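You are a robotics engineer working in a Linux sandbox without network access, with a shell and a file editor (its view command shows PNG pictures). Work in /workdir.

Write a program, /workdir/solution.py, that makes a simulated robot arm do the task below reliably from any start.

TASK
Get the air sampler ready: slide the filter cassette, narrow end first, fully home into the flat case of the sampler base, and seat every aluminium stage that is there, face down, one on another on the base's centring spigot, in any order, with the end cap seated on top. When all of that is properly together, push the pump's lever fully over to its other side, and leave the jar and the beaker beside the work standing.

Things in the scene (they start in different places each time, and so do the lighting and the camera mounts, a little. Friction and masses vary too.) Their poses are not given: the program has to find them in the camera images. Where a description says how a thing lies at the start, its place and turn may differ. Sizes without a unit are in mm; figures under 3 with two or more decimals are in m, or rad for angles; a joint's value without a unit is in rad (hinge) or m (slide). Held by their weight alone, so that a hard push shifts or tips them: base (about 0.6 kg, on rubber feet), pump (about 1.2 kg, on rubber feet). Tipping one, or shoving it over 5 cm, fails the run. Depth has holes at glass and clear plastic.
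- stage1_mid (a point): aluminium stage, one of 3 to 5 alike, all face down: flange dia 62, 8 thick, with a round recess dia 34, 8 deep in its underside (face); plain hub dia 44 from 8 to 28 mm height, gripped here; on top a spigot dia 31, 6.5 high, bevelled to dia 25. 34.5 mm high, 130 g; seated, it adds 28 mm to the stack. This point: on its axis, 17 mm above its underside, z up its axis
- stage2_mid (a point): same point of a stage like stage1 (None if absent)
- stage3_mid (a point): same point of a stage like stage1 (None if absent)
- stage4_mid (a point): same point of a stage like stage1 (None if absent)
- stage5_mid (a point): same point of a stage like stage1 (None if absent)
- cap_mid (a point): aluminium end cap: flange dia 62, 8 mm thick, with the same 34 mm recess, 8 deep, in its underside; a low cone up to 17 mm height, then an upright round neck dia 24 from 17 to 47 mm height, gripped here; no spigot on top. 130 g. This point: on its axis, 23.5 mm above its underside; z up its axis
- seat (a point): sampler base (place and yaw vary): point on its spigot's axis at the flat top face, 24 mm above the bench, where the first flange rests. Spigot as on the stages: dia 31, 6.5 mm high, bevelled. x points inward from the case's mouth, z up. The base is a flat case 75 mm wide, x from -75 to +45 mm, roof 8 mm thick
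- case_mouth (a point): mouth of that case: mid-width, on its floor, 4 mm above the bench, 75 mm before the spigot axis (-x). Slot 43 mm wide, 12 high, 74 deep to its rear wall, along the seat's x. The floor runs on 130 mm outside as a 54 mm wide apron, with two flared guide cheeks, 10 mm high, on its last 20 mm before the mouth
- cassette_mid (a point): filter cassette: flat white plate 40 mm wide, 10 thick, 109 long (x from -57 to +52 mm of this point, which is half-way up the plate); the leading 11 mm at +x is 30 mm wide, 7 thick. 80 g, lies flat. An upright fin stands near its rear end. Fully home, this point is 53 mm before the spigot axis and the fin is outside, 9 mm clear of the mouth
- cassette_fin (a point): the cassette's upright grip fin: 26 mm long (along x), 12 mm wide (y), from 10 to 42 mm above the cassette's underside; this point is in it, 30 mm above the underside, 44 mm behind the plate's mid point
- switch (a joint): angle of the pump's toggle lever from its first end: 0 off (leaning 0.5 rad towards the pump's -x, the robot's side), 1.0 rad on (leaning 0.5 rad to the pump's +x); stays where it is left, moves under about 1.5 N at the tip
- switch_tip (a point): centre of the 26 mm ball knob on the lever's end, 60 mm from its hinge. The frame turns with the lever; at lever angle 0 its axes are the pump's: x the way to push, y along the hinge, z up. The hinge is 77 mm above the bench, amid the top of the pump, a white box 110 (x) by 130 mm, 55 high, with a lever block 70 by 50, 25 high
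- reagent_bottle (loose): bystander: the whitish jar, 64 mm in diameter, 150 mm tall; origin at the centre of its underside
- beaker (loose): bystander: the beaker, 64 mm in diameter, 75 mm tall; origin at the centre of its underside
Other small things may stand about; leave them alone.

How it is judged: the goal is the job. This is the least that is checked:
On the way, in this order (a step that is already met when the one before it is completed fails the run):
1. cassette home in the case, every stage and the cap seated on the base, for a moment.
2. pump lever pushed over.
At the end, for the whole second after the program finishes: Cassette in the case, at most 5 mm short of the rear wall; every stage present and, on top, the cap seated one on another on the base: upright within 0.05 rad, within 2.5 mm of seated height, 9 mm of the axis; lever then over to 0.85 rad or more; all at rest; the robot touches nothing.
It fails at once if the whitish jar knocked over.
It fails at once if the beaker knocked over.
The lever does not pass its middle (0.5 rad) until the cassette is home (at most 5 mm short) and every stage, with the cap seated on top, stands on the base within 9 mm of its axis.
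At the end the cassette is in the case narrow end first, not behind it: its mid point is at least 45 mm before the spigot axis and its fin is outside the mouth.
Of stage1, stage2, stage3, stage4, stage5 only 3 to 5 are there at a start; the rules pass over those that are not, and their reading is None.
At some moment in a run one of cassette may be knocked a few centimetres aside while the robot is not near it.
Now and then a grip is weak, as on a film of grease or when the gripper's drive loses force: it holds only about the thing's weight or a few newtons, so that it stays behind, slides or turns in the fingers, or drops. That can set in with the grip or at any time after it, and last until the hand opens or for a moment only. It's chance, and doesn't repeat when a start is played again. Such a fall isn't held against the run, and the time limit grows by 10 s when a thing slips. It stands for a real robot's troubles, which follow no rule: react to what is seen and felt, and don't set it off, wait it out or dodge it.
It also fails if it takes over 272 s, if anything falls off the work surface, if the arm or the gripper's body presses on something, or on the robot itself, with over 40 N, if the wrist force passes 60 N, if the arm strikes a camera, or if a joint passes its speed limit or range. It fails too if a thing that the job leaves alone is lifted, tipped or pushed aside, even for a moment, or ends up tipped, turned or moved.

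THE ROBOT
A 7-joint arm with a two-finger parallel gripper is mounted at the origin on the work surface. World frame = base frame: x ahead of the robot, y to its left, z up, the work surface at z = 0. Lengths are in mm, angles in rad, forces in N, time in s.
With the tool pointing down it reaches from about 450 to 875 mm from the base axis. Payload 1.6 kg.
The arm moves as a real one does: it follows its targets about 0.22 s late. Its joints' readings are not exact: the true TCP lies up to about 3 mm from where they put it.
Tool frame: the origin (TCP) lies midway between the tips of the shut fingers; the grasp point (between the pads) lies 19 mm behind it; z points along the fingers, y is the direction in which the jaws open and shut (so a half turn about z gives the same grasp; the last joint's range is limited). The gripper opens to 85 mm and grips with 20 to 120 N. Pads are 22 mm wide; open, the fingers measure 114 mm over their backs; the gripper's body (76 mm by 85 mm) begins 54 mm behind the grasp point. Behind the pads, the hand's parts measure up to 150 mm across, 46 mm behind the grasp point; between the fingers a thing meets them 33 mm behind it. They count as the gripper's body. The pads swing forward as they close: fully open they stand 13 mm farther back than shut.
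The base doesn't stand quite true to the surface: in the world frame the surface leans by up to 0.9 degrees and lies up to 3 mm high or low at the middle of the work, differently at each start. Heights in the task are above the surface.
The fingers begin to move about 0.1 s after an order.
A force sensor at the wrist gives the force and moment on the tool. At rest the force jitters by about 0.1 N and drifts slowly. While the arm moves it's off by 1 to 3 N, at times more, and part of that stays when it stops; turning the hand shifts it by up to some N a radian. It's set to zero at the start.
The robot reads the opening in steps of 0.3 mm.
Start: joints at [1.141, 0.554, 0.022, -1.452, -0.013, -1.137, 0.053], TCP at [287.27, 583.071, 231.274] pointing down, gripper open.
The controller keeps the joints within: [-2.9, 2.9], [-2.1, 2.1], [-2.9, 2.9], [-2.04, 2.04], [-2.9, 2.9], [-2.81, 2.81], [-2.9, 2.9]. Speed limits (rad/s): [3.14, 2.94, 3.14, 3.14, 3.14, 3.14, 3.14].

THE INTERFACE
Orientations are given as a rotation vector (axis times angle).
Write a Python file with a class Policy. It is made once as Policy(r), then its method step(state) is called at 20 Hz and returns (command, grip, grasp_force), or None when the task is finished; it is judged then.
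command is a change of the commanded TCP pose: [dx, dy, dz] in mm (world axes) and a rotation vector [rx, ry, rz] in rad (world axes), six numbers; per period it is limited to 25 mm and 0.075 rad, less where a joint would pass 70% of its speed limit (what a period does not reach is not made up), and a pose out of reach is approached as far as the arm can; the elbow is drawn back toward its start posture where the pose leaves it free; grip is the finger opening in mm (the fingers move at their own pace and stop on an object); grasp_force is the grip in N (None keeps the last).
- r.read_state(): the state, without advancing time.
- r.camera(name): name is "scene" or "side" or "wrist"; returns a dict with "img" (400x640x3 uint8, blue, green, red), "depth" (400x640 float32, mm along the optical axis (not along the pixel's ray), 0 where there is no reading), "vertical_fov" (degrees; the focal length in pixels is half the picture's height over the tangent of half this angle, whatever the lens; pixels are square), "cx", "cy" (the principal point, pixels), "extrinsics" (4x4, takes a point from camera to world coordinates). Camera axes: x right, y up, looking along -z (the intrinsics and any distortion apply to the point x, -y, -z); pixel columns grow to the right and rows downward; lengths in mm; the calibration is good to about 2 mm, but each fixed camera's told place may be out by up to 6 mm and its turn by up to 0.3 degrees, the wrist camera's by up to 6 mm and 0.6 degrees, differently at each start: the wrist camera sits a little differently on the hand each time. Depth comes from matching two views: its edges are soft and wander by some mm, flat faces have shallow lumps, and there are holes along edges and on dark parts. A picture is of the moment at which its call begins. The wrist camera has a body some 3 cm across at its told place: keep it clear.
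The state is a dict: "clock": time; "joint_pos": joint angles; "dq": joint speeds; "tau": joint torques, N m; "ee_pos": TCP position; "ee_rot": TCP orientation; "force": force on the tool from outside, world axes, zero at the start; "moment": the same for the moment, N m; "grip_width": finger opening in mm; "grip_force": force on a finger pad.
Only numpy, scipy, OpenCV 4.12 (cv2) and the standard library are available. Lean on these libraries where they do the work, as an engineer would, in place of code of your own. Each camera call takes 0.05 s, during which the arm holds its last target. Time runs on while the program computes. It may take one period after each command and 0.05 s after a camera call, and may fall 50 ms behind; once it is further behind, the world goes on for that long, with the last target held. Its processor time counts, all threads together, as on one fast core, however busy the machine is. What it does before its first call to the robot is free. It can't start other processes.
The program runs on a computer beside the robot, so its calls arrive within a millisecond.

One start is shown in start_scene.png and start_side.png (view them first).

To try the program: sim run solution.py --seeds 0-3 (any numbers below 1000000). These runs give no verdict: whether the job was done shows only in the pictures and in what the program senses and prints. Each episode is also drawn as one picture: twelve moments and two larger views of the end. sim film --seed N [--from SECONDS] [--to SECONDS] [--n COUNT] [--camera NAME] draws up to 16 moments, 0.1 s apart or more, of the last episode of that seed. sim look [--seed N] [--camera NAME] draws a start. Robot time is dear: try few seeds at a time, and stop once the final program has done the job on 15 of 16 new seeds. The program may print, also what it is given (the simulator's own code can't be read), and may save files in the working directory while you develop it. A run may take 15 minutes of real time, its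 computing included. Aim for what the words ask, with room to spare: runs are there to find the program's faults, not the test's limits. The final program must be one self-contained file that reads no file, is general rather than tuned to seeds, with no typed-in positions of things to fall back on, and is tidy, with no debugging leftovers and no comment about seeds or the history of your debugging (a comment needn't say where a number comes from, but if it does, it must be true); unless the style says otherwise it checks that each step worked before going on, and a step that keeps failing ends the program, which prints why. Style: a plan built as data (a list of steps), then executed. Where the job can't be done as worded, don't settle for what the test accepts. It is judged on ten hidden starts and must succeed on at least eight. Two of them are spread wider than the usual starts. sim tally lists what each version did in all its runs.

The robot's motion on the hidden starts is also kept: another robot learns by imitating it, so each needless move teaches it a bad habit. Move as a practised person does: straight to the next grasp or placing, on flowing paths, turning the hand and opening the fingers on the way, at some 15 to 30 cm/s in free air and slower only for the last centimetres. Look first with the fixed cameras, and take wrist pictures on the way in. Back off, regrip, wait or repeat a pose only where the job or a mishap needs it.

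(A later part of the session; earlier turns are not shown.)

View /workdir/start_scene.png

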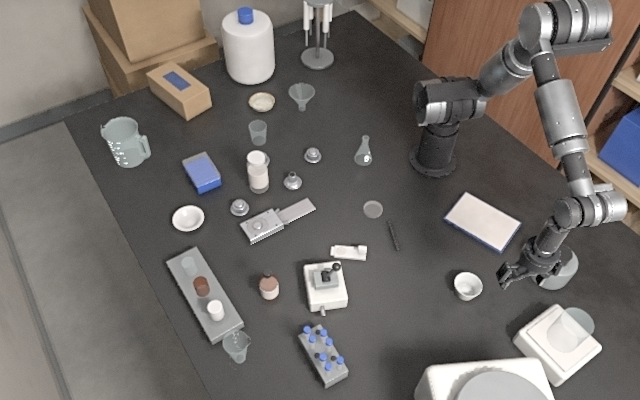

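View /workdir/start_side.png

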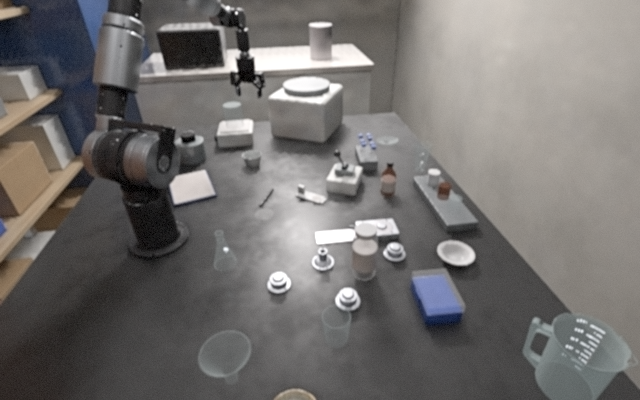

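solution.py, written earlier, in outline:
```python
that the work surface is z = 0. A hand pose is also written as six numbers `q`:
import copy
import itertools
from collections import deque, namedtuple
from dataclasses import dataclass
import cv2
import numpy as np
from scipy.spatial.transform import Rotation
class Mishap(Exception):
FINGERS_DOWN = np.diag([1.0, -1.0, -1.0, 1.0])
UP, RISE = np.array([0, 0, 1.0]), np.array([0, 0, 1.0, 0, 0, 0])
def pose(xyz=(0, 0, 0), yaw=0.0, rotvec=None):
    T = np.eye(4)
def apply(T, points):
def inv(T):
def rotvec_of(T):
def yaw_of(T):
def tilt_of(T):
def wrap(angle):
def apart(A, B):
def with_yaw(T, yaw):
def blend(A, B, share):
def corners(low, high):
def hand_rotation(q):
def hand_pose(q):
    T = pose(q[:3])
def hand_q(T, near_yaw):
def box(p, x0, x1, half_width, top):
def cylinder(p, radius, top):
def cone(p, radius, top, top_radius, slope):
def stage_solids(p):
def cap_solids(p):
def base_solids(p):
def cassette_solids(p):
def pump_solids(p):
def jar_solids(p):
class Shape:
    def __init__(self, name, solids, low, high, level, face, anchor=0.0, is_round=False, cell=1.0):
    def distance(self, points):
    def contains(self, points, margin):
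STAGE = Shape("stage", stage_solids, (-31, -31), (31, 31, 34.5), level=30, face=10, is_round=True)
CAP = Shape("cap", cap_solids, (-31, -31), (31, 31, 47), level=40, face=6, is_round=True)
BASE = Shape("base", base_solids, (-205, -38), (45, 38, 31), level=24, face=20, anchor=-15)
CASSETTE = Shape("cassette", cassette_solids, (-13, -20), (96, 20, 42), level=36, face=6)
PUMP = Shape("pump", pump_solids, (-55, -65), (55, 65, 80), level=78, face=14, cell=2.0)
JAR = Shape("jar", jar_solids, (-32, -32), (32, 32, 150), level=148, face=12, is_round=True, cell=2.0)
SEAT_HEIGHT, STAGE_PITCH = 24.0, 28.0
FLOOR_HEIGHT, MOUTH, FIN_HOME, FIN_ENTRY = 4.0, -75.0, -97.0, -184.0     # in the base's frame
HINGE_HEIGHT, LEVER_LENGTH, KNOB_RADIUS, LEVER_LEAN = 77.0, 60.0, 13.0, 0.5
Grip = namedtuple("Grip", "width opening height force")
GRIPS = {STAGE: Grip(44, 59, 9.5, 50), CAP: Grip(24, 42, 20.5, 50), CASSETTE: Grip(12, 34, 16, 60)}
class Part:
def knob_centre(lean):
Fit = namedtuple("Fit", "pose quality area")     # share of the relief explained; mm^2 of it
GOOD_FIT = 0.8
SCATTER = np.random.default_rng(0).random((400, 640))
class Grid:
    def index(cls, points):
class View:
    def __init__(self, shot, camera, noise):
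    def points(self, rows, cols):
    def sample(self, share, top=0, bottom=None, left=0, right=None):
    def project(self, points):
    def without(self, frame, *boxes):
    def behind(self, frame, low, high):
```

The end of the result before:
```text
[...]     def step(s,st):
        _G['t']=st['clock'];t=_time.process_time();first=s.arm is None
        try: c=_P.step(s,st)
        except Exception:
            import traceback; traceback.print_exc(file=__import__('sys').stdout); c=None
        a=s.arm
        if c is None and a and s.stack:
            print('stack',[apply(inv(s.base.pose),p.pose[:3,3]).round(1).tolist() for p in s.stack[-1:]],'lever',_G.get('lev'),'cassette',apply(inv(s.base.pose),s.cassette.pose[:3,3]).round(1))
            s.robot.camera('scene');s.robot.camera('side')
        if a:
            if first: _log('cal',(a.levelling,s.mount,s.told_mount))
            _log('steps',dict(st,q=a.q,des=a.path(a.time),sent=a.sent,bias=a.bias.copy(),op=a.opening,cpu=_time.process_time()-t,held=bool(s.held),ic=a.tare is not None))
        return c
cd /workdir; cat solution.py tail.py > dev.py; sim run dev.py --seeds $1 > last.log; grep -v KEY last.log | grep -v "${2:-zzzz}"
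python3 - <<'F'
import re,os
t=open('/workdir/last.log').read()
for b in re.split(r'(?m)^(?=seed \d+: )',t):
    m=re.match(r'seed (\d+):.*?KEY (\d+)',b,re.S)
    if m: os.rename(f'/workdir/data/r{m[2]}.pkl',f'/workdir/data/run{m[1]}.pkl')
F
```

```bash
cd /workdir; ls data | head -80; cat show.py; cat > t11.py <<'F'
import sys,pickle,numpy as np,cv2
from solution import *
def load(s):
    out=[];f=open(f'data/run{s}.pkl','rb')
    while True:
        try: out.append(pickle.load(f))
        except Exception: return out
for s in sys.argv[1:]:
    try: L=load(s)
    except FileNotFoundError: continue
    lev=[v for k,v in L if k=='cal'][0][0]
    sh=[v for k,v in L if k=='shots' and v[1]!='wrist']
    ev=[v for k,v in L if k=='ev' and 'cassette' in v]
    def views(p):
        vs=[View({**c,'depth':cv2.medianBlur(c['depth'].astype('f4')/20,3)},lev@c['extrinsics'],2.0) for _,_,c in p]
        for v in vs: v.level()
        return vs
    th=recognise(views(sh[:2]),(BASE,CASSETTE))
    base=[p for p in th if p[0].shape is BASE][0]; cas=[p for p in th if p[0].shape is CASSETTE][0]
    r=[]
    for v,T in zip(views(sh[-2:]),base[1]):
        if T is None: r.append(None); continue
        w=v.without(T,((-77,-45,-9),(50,45,400)))
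        f=w.fit(CASSETTE,T@pose((FIN_HOME,0,4)),14,aloft=True)
        r.append(((inv(T)@f.pose)[:3,3].round(1),round(f.quality,2),int(f.area)))
    print(s,len(sh),cas[0].pose[:2,3].round(0),ev[0][ev[0].index('at'):][:26],r)
F
python3 t11.py $(seq 4 23)
```

```text
ex1.pkl
run0.pkl
run1.pkl
run10.pkl
run11.pkl
run12.pkl
run13.pkl
run14.pkl
run15.pkl
run16.pkl
run17.pkl
run18.pkl
run19.pkl
run2.pkl
run20.pkl
run21.pkl
run22.pkl
run23.pkl
run3.pkl
run4.pkl
run5.pkl
run6.pkl
run7.pkl
run8.pkl
run9.pkl
s0.pkl
s1.pkl
s10.pkl
s11.pkl
s12.pkl
s13.pkl
s14.pkl
s15.pkl
s16.pkl
s17.pkl
s18.pkl
s19.pkl
s2.pkl
s20.pkl
s21.pkl
s22.pkl
s23.pkl
s3.pkl
s4.pkl
s5.pkl
s6.pkl
s7.pkl
s8.pkl
s9.pkl
import pickle,sys,numpy as np
np.set_printoptions(suppress=True,linewidth=200)
import u; L=u.run(sys.argv[1])
a,b=(float(x) for x in sys.argv[2:4]) if len(sys.argv)>3 else (0,999)
k=int(sys.argv[4]) if len(sys.argv)>4 else 0
rows=[(float(e.split()[0])+.001,e) for e in L['ev']]
if k: rows+=[(s['clock'],'%.2f   q %s ang %s des-q %s bias %s F %s w %.1f/%d pf %.0f j3,4,7 %s cpu %d %s'%(s['clock'],s['q'][:3].round(1),s['q'][3:].round(2),(s['des']-s['q'])[:3].round(1),s['bias'][:3].round(1),s['force'].round(1),s['grip_width'],s['op'],s['grip_force'],s['joint_pos'][[2,3,6]].round(2),s['cpu']*1000,'C' if s['ic'] else '')) for s in L['steps'][::k]]
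for t,e in sorted(rows,key=lambda r:r[0]):
    if a<=t<=b: print(e)
4 2 [562. 187.] at [564.2 185.9   2. ] yaw [(array([-94.7,  -9.2,  13.6]), np.float64(0.0), 0), (array([-98.5,   2.3,   9.3]), np.float64(0.51), 11)]
5 2 [340. 303.] at [339.4 303.3   0.9] yaw [(array([-95. ,  -0. ,  11.6]), np.float64(0.0), 0), (array([-93. ,  -1.9,  16. ]), np.float64(0.0), 0)]
6 2 [406. 304.] at [400.5 297.9   0.5] yaw [(array([-98. , -10.2,   7.8]), np.float64(0.53), 18), (array([-87.4,  12.8,  13.2]), np.float64(0.0), 0)]
7 2 [310. 320.] at [313.7 315.7   0.5] yaw [(array([-93. ,  -2.7,   7.7]), np.float64(0.51), 21), (array([-99.3,  -0. ,   9.8]), np.float64(0.0), 0)]
8 4 [470. 264.] at [466.7 271.   -0.5] yaw [(array([-100.4,   -6.4,   10.1]), np.float64(0.92), 698), (array([-97.1,   4.8,   7.9]), np.float64(0.92), 946)]
9 4 [408. 270.] at [415.7 266.1   2. ] yaw [(array([-103.8,   -1.5,   11.2]), np.float64(0.91), 826), (array([-100. ,    6.3,    7.5]), np.float64(0.94), 1203)]
10 4 [403. 281.] at [402.8 274.6   1.4] yaw [(array([-101.5,    2.8,   11.1]), np.float64(0.93), 1010), (array([-98.2,   4.1,   5. ]), np.float64(0.9), 1061)]
11 4 [428.  64.] at [4.287e+02 7.000e+01 2. [(array([-97.6,  -0.7,   7.4]), np.float64(0.92), 953), (array([-103.4,    4.1,    5.3]), np.float64(0.95), 1219)]
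12 4 [409. 254.] at [4.135e+02 2.480e+02 3. [(array([-93. ,   1.8,  11.5]), np.float64(0.92), 780), (array([-98. ,   4.6,   8.6]), np.float64(0.93), 1055)]
13 4 [414. 227.] at [419.5 226.9   0.6] yaw [(array([-96.7,  -2.1,   8.7]), np.float64(0.95), 958), (array([-97.9,  -1.6,   5.1]), np.float64(0.93), 1287)]
14 4 [449. 233.] at [448.9 228.6   1. ] yaw [(array([-101.8,   -1.6,    8. ]), np.float64(0.95), 1122), (array([-100.6,   -1.9,    3.9]), np.float64(0.94), 1321)]
15 4 [426. 167.] at [425.8 162.5   0.6] yaw [(array([-137.3,  -19. ,    2.5]), np.float64(0.97), 1491), (array([-117. ,   -0.2,    4.4]), np.float64(0.96), 774)]
16 4 [493. 195.] at [492.6 193.5   0.6] yaw [(array([-97.,  -0.,   4.]), 0.0, 0), (array([-99.2,   1.7,   4.7]), np.float64(0.98), 1211)]
17 4 [431. 271.] at [ 4.247e+02  2.678e+02  [(array([-97.,   0.,   4.]), 0.0, 0), (array([-100.6,    0.7,    4.7]), np.float64(0.95), 1205)]
18 4 [511. 346.] at [5.080e+02 3.416e+02 3. [(array([-97.,   0.,   4.]), 0.0, 0), (array([-96.8,   2.4,   8.3]), np.float64(0.97), 1057)]
19 4 [323. 325.] at [3.240e+02 3.188e+02 3. [(array([-101. ,   -3.2,    8.7]), np.float64(0.95), 974), (array([-93.4,   5.3,  11.3]), np.float64(0.93), 812)]
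20 4 [460. 150.] at [457.7 153.3  -0.5] yaw [(array([-98.3,  -5.6,   9.2]), np.float64(0.94), 837), (array([-97. ,   0.1,   6.2]), np.float64(0.92), 1238)]
21 4 [466. 309.] at [467.4 306.3   1.2] yaw [(array([-98.4,  -2.3,   8.9]), np.float64(0.95), 1081), (array([-96.4,   0.8,   6.7]), np.float64(0.93), 1137)]
22 4 [430. 129.] at [433.  126.2   1.6] yaw [(array([-100.5,   -3. ,    8. ]), np.float64(0.96), 992), (array([-100. ,    2.1,    4.3]), np.float64(0.93), 1264)]
23 4 [508. 134.] at [513.  128.7   1.6] yaw [(array([-114.9,   -2.3,    5.9]), np.float64(0.98), 1256), (array([-1.156e+02,  1.000e-01,  5.500e+00]), np.float64(0.97), 972)]
```

```bash
cd /workdir; sim film --seed 23 --n 16 --camera side; sim film --seed 15 --n 16 --camera scene; cat shots.py; cat u.py
```

```text
picture: /workdir/pics/part_2_23.png
picture: /workdir/pics/part_3_15.png
import u,sys,numpy as np,cv2
L=u.run(sys.argv[1]);a,b=float(sys.argv[2]),float(sys.argv[3]);ims=[]
for t,n,c in L['shots']:
    if a<=t<=b: im=cv2.imdecode(c['img'],1);cv2.putText(im,'%.2f'%t,(5,25),0,.8,(0,255,255),2);ims.append(im)
ims=ims[:12]
while len(ims)%3: ims.append(ims[0]*0)
cv2.imwrite('a.png',np.vstack([np.hstack(ims[i:i+3]) for i in range(0,len(ims),3)]))
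import numpy as np, pickle, cv2
def load(s): return pickle.load(open(f'/workdir/data/s{s}.pkl','rb'))
def cloud(c):
    f=200/np.tan(np.radians(c['vertical_fov']/2)); v,u=np.mgrid[:400,:640]; d=c['depth']
    p=np.stack([(u-c['cx'])/f*d,-(v-c['cy'])/f*d,-d],-1)
    return p@c['extrinsics'][:3,:3].T+c['extrinsics'][:3,3]
def proj(c,P):
    f=200/np.tan(np.radians(c['vertical_fov']/2)); E=c['extrinsics']
    p=(P-E[:3,3])@E[:3,:3]
    return np.stack([c['cx']+f*p[...,0]/-p[...,2],c['cy']-f*p[...,1]/-p[...,2]],-1)
def ortho(c,z=10,res=1.5):
    x,y=np.meshgrid(np.arange(950,250,-res),np.arange(500,-500,-res),indexing='ij')
    uv=proj(c,np.stack([x,y,0*x+z],-1)).astype('f4')
    return cv2.remap(c['img'],uv[...,0],uv[...,1],cv2.INTER_CUBIC)
def run(s):
    L={'steps':[],'ev':[],'shots':[],'cal':[]};f=open(f'/workdir/data/run{s}.pkl','rb')
    while True:
        try: k,v=pickle.load(f)
        except Exception: return L
        L[k].append(v)
```

View /workdir/pics/part_2_23.png

View /workdir/pics/part_3_15.png

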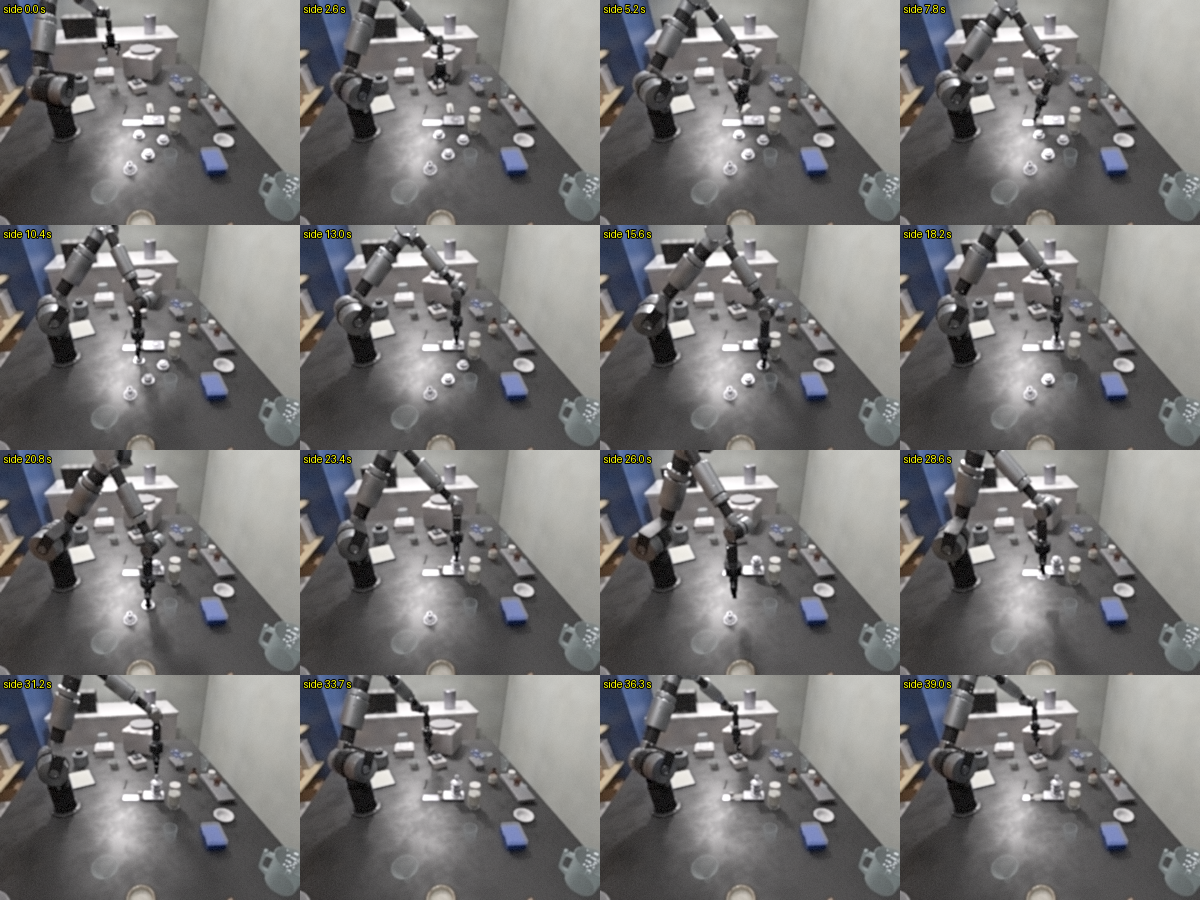

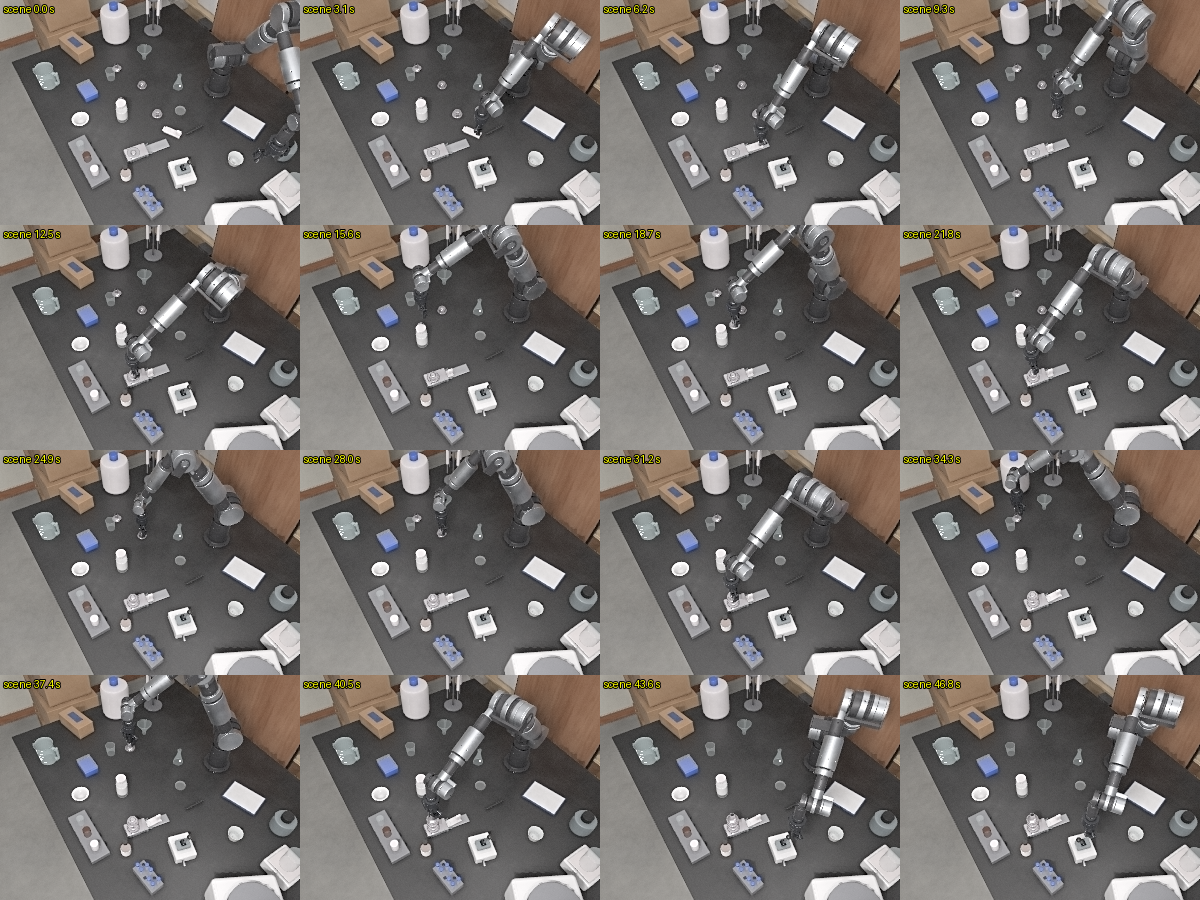

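```bash
cd /workdir; cat > t12.py <<'F'
import u,sys,cv2,numpy as np
from solution import *
rows=[]
for s in sys.argv[1:]:
    L=u.run(s);sh=[v for v in L['shots'] if v[1]!='wrist']
    e=[e for e in L['ev'] if 'fit base' in e][-1]
    p=np.array(e[e.index('at [')+4:e.index('] yaw')].split(),float);y=float(e.split('yaw')[1].split()[0])
    P=apply(pose(p,y),(-80,0,30));r=[]
    for t,n,c in sh[-2:]:
        uv=u.proj(c,P).astype(int);im=cv2.imdecode(c['img'],1)
        r.append(cv2.resize(im[uv[1]-45:uv[1]+45,uv[0]-70:uv[0]+70],None,fx=4,fy=4,interpolation=cv2.INTER_CUBIC))
    r=np.hstack(r);cv2.putText(r,s,(5,30),0,1,(0,255,255),2);rows.append(r)
cv2.imwrite('a.png',np.vstack(rows))
F
python3 t12.py 15 23 22
```

View /workdir/a.png

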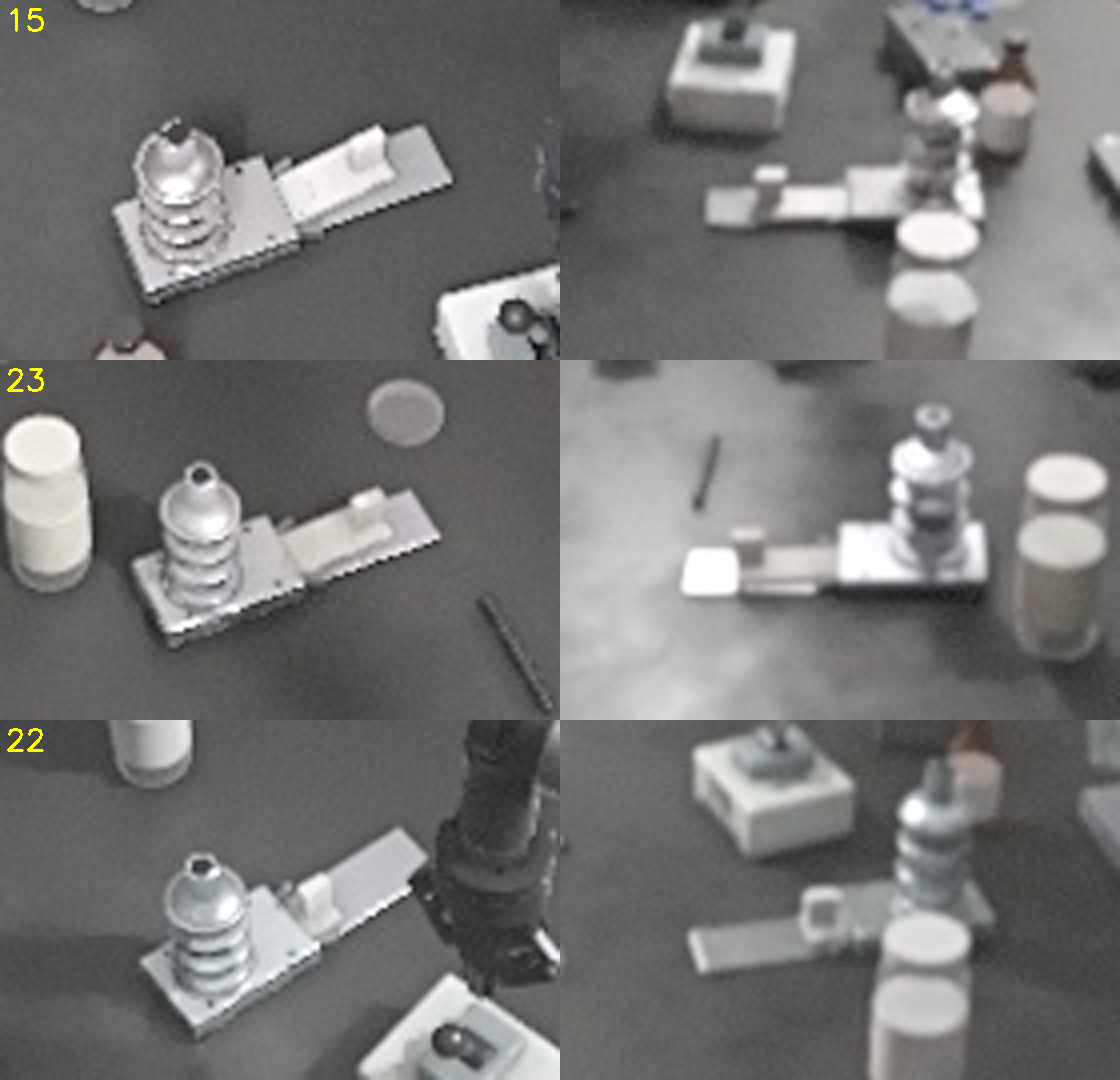

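```bash
cd /workdir; sim film --seed 23 --from 32 --to 38 --n 12 --camera scene; sim film --seed 15 --from 31 --to 37 --n 12 --camera scene; python3 show.py 23 30 39 6 | cut -c1-110; python3 show.py 15 30 37 8 | cut -c1-110; ls pics
```

```text
picture: /workdir/pics/part_4_23.png
picture: /workdir/pics/part_5_15.png
30.05   q [531.   11.6 133.8] ang [-0.15 -0.   -0.  ] des-q [ 0.  -0.5 -2.8] bias [0.2 1.  1.1] F [-2.5 -6.6 -
30.35   q [531.1  11.1 130.8] ang [-0.15 -0.   -0.  ] des-q [-0.   0.1 -0.2] bias [0.2 0.9 0.9] F [-2.4 -6.7  
30.65   q [530.7  11.1 129.5] ang [-0.15 -0.   -0.  ] des-q [0.4 0.  5. ] bias [0.1 0.8 0.3] F [-2.8 -6.8 -0.1
30.65 fit cap sl5 A q0.97 a2940 at [531.3  10.9 109.3] yaw -0.150 tilt [0.011 0.001] d [ 0.1 -0.1 -0.2]
31.00   q [529.8  11.  145.5] ang [-0.15  0.   -0.  ] des-q [-0.8  6.9 42.5] bias [-0.1  0.8  0.3] F [-3.3 -7.
31.30   q [527.2  27.2 186.4] ang [-0.14 -0.01 -0.  ] des-q [-17.4  52.8   4.1] bias [0.  0.8 0.3] F [-1.7 -6.
31.60   q [507.4  89.8 190.5] ang [-0.07 -0.   -0.  ] des-q [-18.9  58.9  -0.1] bias [0.3 1.  0.4] F [-2.7 -6.
31.90   q [486.1 157.8 190.9] ang [ 0. -0. -0.] des-q [-18.9  59.7  -0.4] bias [0.4 1.2 0.5] F [-2.6 -7.4 -1.7
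32.20   q [464.3 226.  191.1] ang [ 0.07 -0.   -0.  ] des-q [-18.4  60.3  -0.6] bias [0.3 1.2 0.6] F [-1.2 -4.
32.50   q [443.1 294.6 191.1] ang [ 0.14 -0.   -0.  ] des-q [-18.5  60.4  -0.7] bias [0.3 1.1 0.8] F [-2.1 -3.
32.55 fit pump sl14  q0.93 a20723 at [ 4.568e+02  4.586e+02 -2.000e-01] yaw 0.288 tilt [0.006 0.004] d [-5.5 -
32.55 lever 1.1102230246251565e-16
32.85   q [421.3 367.3 189. ] ang [ 0.21 -0.   -0.  ] des-q [-22.9  61.1 -23.4] bias [0.3 1.1 0.8] F [-0.8 -7.
32.95 fit pump sl10  q0.92 a18133 at [ 4.551e+02  4.580e+02 -2.000e-01] yaw 0.304 tilt [0.006 0.005] d [-1.7 -
32.95 lever 0.02000000000000013
33.20   q [396.3 430.8 159.7] ang [ 0.28  0.01 -0.  ] des-q [ -1.8   9.2 -19.2] bias [0.2 0.5 0.1] F [-1.5 -5.
33.50   q [395.9 440.  136.6] ang [ 0.3  0.  -0. ] des-q [  3.3   0.9 -15.4] bias [0.7 0.7 0.6] F [-0.2 -4.3  
33.80   q [401.5 442.4 122.2] ang [ 0.3   0.01 -0.  ] des-q [17.   4.6 -1. ] bias [-0.2  0.9  0.6] F [-1.6 -5.
33.95 fit pump sl14  q0.93 a18663 at [ 4.537e+02  4.590e+02 -1.000e-01] yaw 0.311 tilt [0.005 0.006] d [-1.4  
33.95 lever 0.050000000000000155
34.05 fit pump sl14  q0.94 a18769 at [ 4.613e+02  4.586e+02 -2.000e-01] yaw 0.231 tilt [0.006 0.006] d [ 7.7 -
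34.05 lever 0.030000000000000138
34.20   q [416.2 446.9 120.9] ang [ 0.3   0.01 -0.  ] des-q [-2.1 -0.1  6.9] bias [-1.4  1.   0.7] F [-0.8 -4.
34.50   q [416.3 446.2 134.8] ang [ 0.29  0.01 -0.01] des-q [ 0.1  3.2 24.9] bias [0.  0.8 0.3] F [-0.2 -5.6 -
34.65 fit pump sl10  q0.93 a17969 at [ 4.618e+02  4.604e+02 -1.000e-01] yaw 0.300 tilt [0.005 0.006] d [0.5 1.
34.65 lever 0.060000000000000164
34.85   q [407.6 447.2 158.7] ang [ 0.24  0.01 -0.  ] des-q [ -9.   -3.6 -12.1] bias [0.5 1.1 0.6] F [-0.7 -5.
35.15   q [399.8 444.1 141.1] ang [ 0.26  0.01 -0.  ] des-q [  4.3  -1.2 -19.7] bias [0.3 1.3 0.8] F [-0.4 -5.
35.45   q [405.7 442.7 121.8] ang [ 0.3   0.01 -0.01] des-q [15.9  5.8 -0.6] bias [-0.4  0.8  0.3] F [-1.6 -4.
35.75   q [423.7 449.2 121.7] ang [ 0.3   0.01 -0.  ] des-q [18.5  5.5 -0.7] bias [-0.3  0.8  0.6] F [-3.4 -6.
36.05   q [445.3 455.6 120.8] ang [ 0.3   0.01 -0.  ] des-q [16.9  5.3  0.1] bias [0.1 1.  0.6] F [-2.7 -5.2  
36.35   q [462.6 460.8 120.4] ang [ 0.3   0.01 -0.  ] des-q [4.9 1.8 0.5] bias [0.1 0.8 0.3] F [-1.5 -5.5 -1. 
36.65   q [467.  462.5 121.1] ang [ 0.3   0.01 -0.  ] des-q [ 0.5  0.1 -0.2] bias [-0.3  0.7  0.2] F [-2.  -5.
36.95   q [467.4 462.6 121.2] ang [ 0.3   0.01 -0.  ] des-q [-10.7  -3.4   8.3] bias [-0.   0.9  0.5] F [-0.4 
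37.25   q [457.7 459.4 136.3] ang [ 0.3   0.01 -0.  ] des-q [-2.1 -0.5 19.4] bias [0.6 0.8 0.5] F [-0.9 -4.2 -
37.35 fit pump sl5  q0.93 a16151 at [4.633e+02 4.627e+02 1.000e-01] yaw 0.290 tilt [0.006 0.006] d [1.5 2.3 0.
37.35 lever 0.960000000000001
30.17   q [704.4 131.3 108.4] ang [-0.2   0.01 -0.  ] des-q [  2.8   1.9 -10.3] bias [ 0.1 -0.2  2.4] F [ 1.7 
30.57   q [707.9 133.6  95.3] ang [-0.2   0.01 -0.  ] des-q [-0.8 -0.5 -3.1] bias [0.1 0.9 1.7] F [ 1.2 -3.3 -
30.97   q [707.4 132.9  91.3] ang [-0.2   0.01 -0.  ] des-q [-0.2  0.3  0.4] bias [0.4 0.5 1.3] F [ 1.5 -2.9  
31.12 fit stage sl5 A q0.98 a3154 at [707.5 132.6  80.7] yaw -0.203 tilt [0.008 0.001] d [ 0.1 -0.  -0.4]
31.42   q [705.5 132.8  98.7] ang [-0.2   0.01 -0.  ] des-q [ 0.6 -1.6 54. ] bias [0.1 0.4 0.4] F [ 0.  -3.4 -
31.82   q [695.1 110.1 161.1] ang [-0.18  0.01  0.  ] des-q [-27.8 -50.9   3.5] bias [0.2 0.3 0.6] F [ 2.9 -1.
32.22   q [652.1  29.7 165.4] ang [-0.12  0.01 -0.  ] des-q [-30.2 -55.1  -0.8] bias [0.3 0.3 0.9] F [ 1.7 -4.
32.62   q [606.6 -54.6 165.2] ang [-0.06  0.01 -0.  ] des-q [-30.  -55.3  -0.7] bias [0.4 0.2 1.2] F [ 2.1 -2.
33.02   q [ 563.2 -139.8  165.1] ang [ 0.    0.01 -0.  ] des-q [-23.7 -58.   -0.6] bias [0.5 0.2 1.4] F [ 3.1 
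33.42   q [ 529.5 -229.4  165.5] ang [ 0.06  0.   -0.  ] des-q [-16.  -60.6  -0.9] bias [0.5 0.2 1.6] F [ 2.2 
33.82   q [ 504.9 -321.9  163.2] ang [ 0.13  0.   -0.  ] des-q [-15.7 -60.9 -24.4] bias [0.3 0.2 1.9] F [ 2.  
34.22   q [ 480.2 -414.5  117.4] ang [0.19 0.   0.  ] des-q [-15.2 -60.  -41.7] bias [0.1 0.4 2.3] F [ 1.  -2.
34.47 fit cap sl14  q0.95 a2792 at [ 463.6 -495.9    2. ] yaw 0.000 tilt [0.009 0.001] d [ 3.8 -1.6  2. ]
34.67   q [ 460.  -489.1   64.2] ang [0.24 0.   0.  ] des-q [ 3.8 -6.8 -6.3] bias [-0.6  1.1  2.2] F [ 0.4 -2.
35.07   q [ 465.  -495.9   41.7] ang [0.25 0.01 0.  ] des-q [ -1.2  -0.  -18.2] bias [0.6 0.6 1.8] F [ 1.9 -1.
35.47   q [ 463.5 -496.2   23.2] ang [0.25 0.01 0.  ] des-q [ 0.3  0.3 -0.7] bias [0.5 0.5 1.1] F [ 1.6 -1.3  
36.01   q [ 463.2 -495.7   24.5] ang [0.25 0.01 0.  ] des-q [ 0.6 -0.2 33.2] bias [ 0.4 -0.   1.6] F [ 1.4 -1.
36.11 fit cap sl4 A q0.96 a2583 at [ 462.4 -493.9   10.6] yaw 0.247 tilt [ 0.021 -0.005] d [ 0.5 -0.5 -0.1]
36.46   q [ 464.  -495.1   84.8] ang [0.25 0.01 0.  ] des-q [ 0.1 24.9 46.3] bias [0.1 0.5 1.2] F [ 1.6 -2.2 -
36.86   q [ 466.1 -433.1  145. ] ang [ 0.25  0.01 -0.  ] des-q [-0.4 64.8  5. ] bias [0.4 0.2 1.3] F [ 0.7 -1.
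film_27_0.png
film_28_0.png
film_29_0.png
film_30_0.png
film_34_0.png
film_34_1.png
film_34_2.png
film_34_3.png
film_38_4.png
film_38_5.png
film_38_6.png
film_38_7.png
film_46_10.png
film_46_11.png
film_46_12.png
film_46_13.png
film_46_14.png
film_46_15.png
film_46_8.png
film_46_9.png
film_55_15.png
film_55_16.png
film_55_17.png
film_55_18.png
film_55_19.png
film_55_20.png
film_55_21.png
film_55_22.png
film_55_23.png
part_0_0.png
part_1_16.png
part_2_23.png
part_3_15.png
part_4_23.png
part_5_15.png
```

View /workdir/pics/part_4_23.png

View /workdir/pics/part_5_15.png

View /workdir/pics/film_38_4.png

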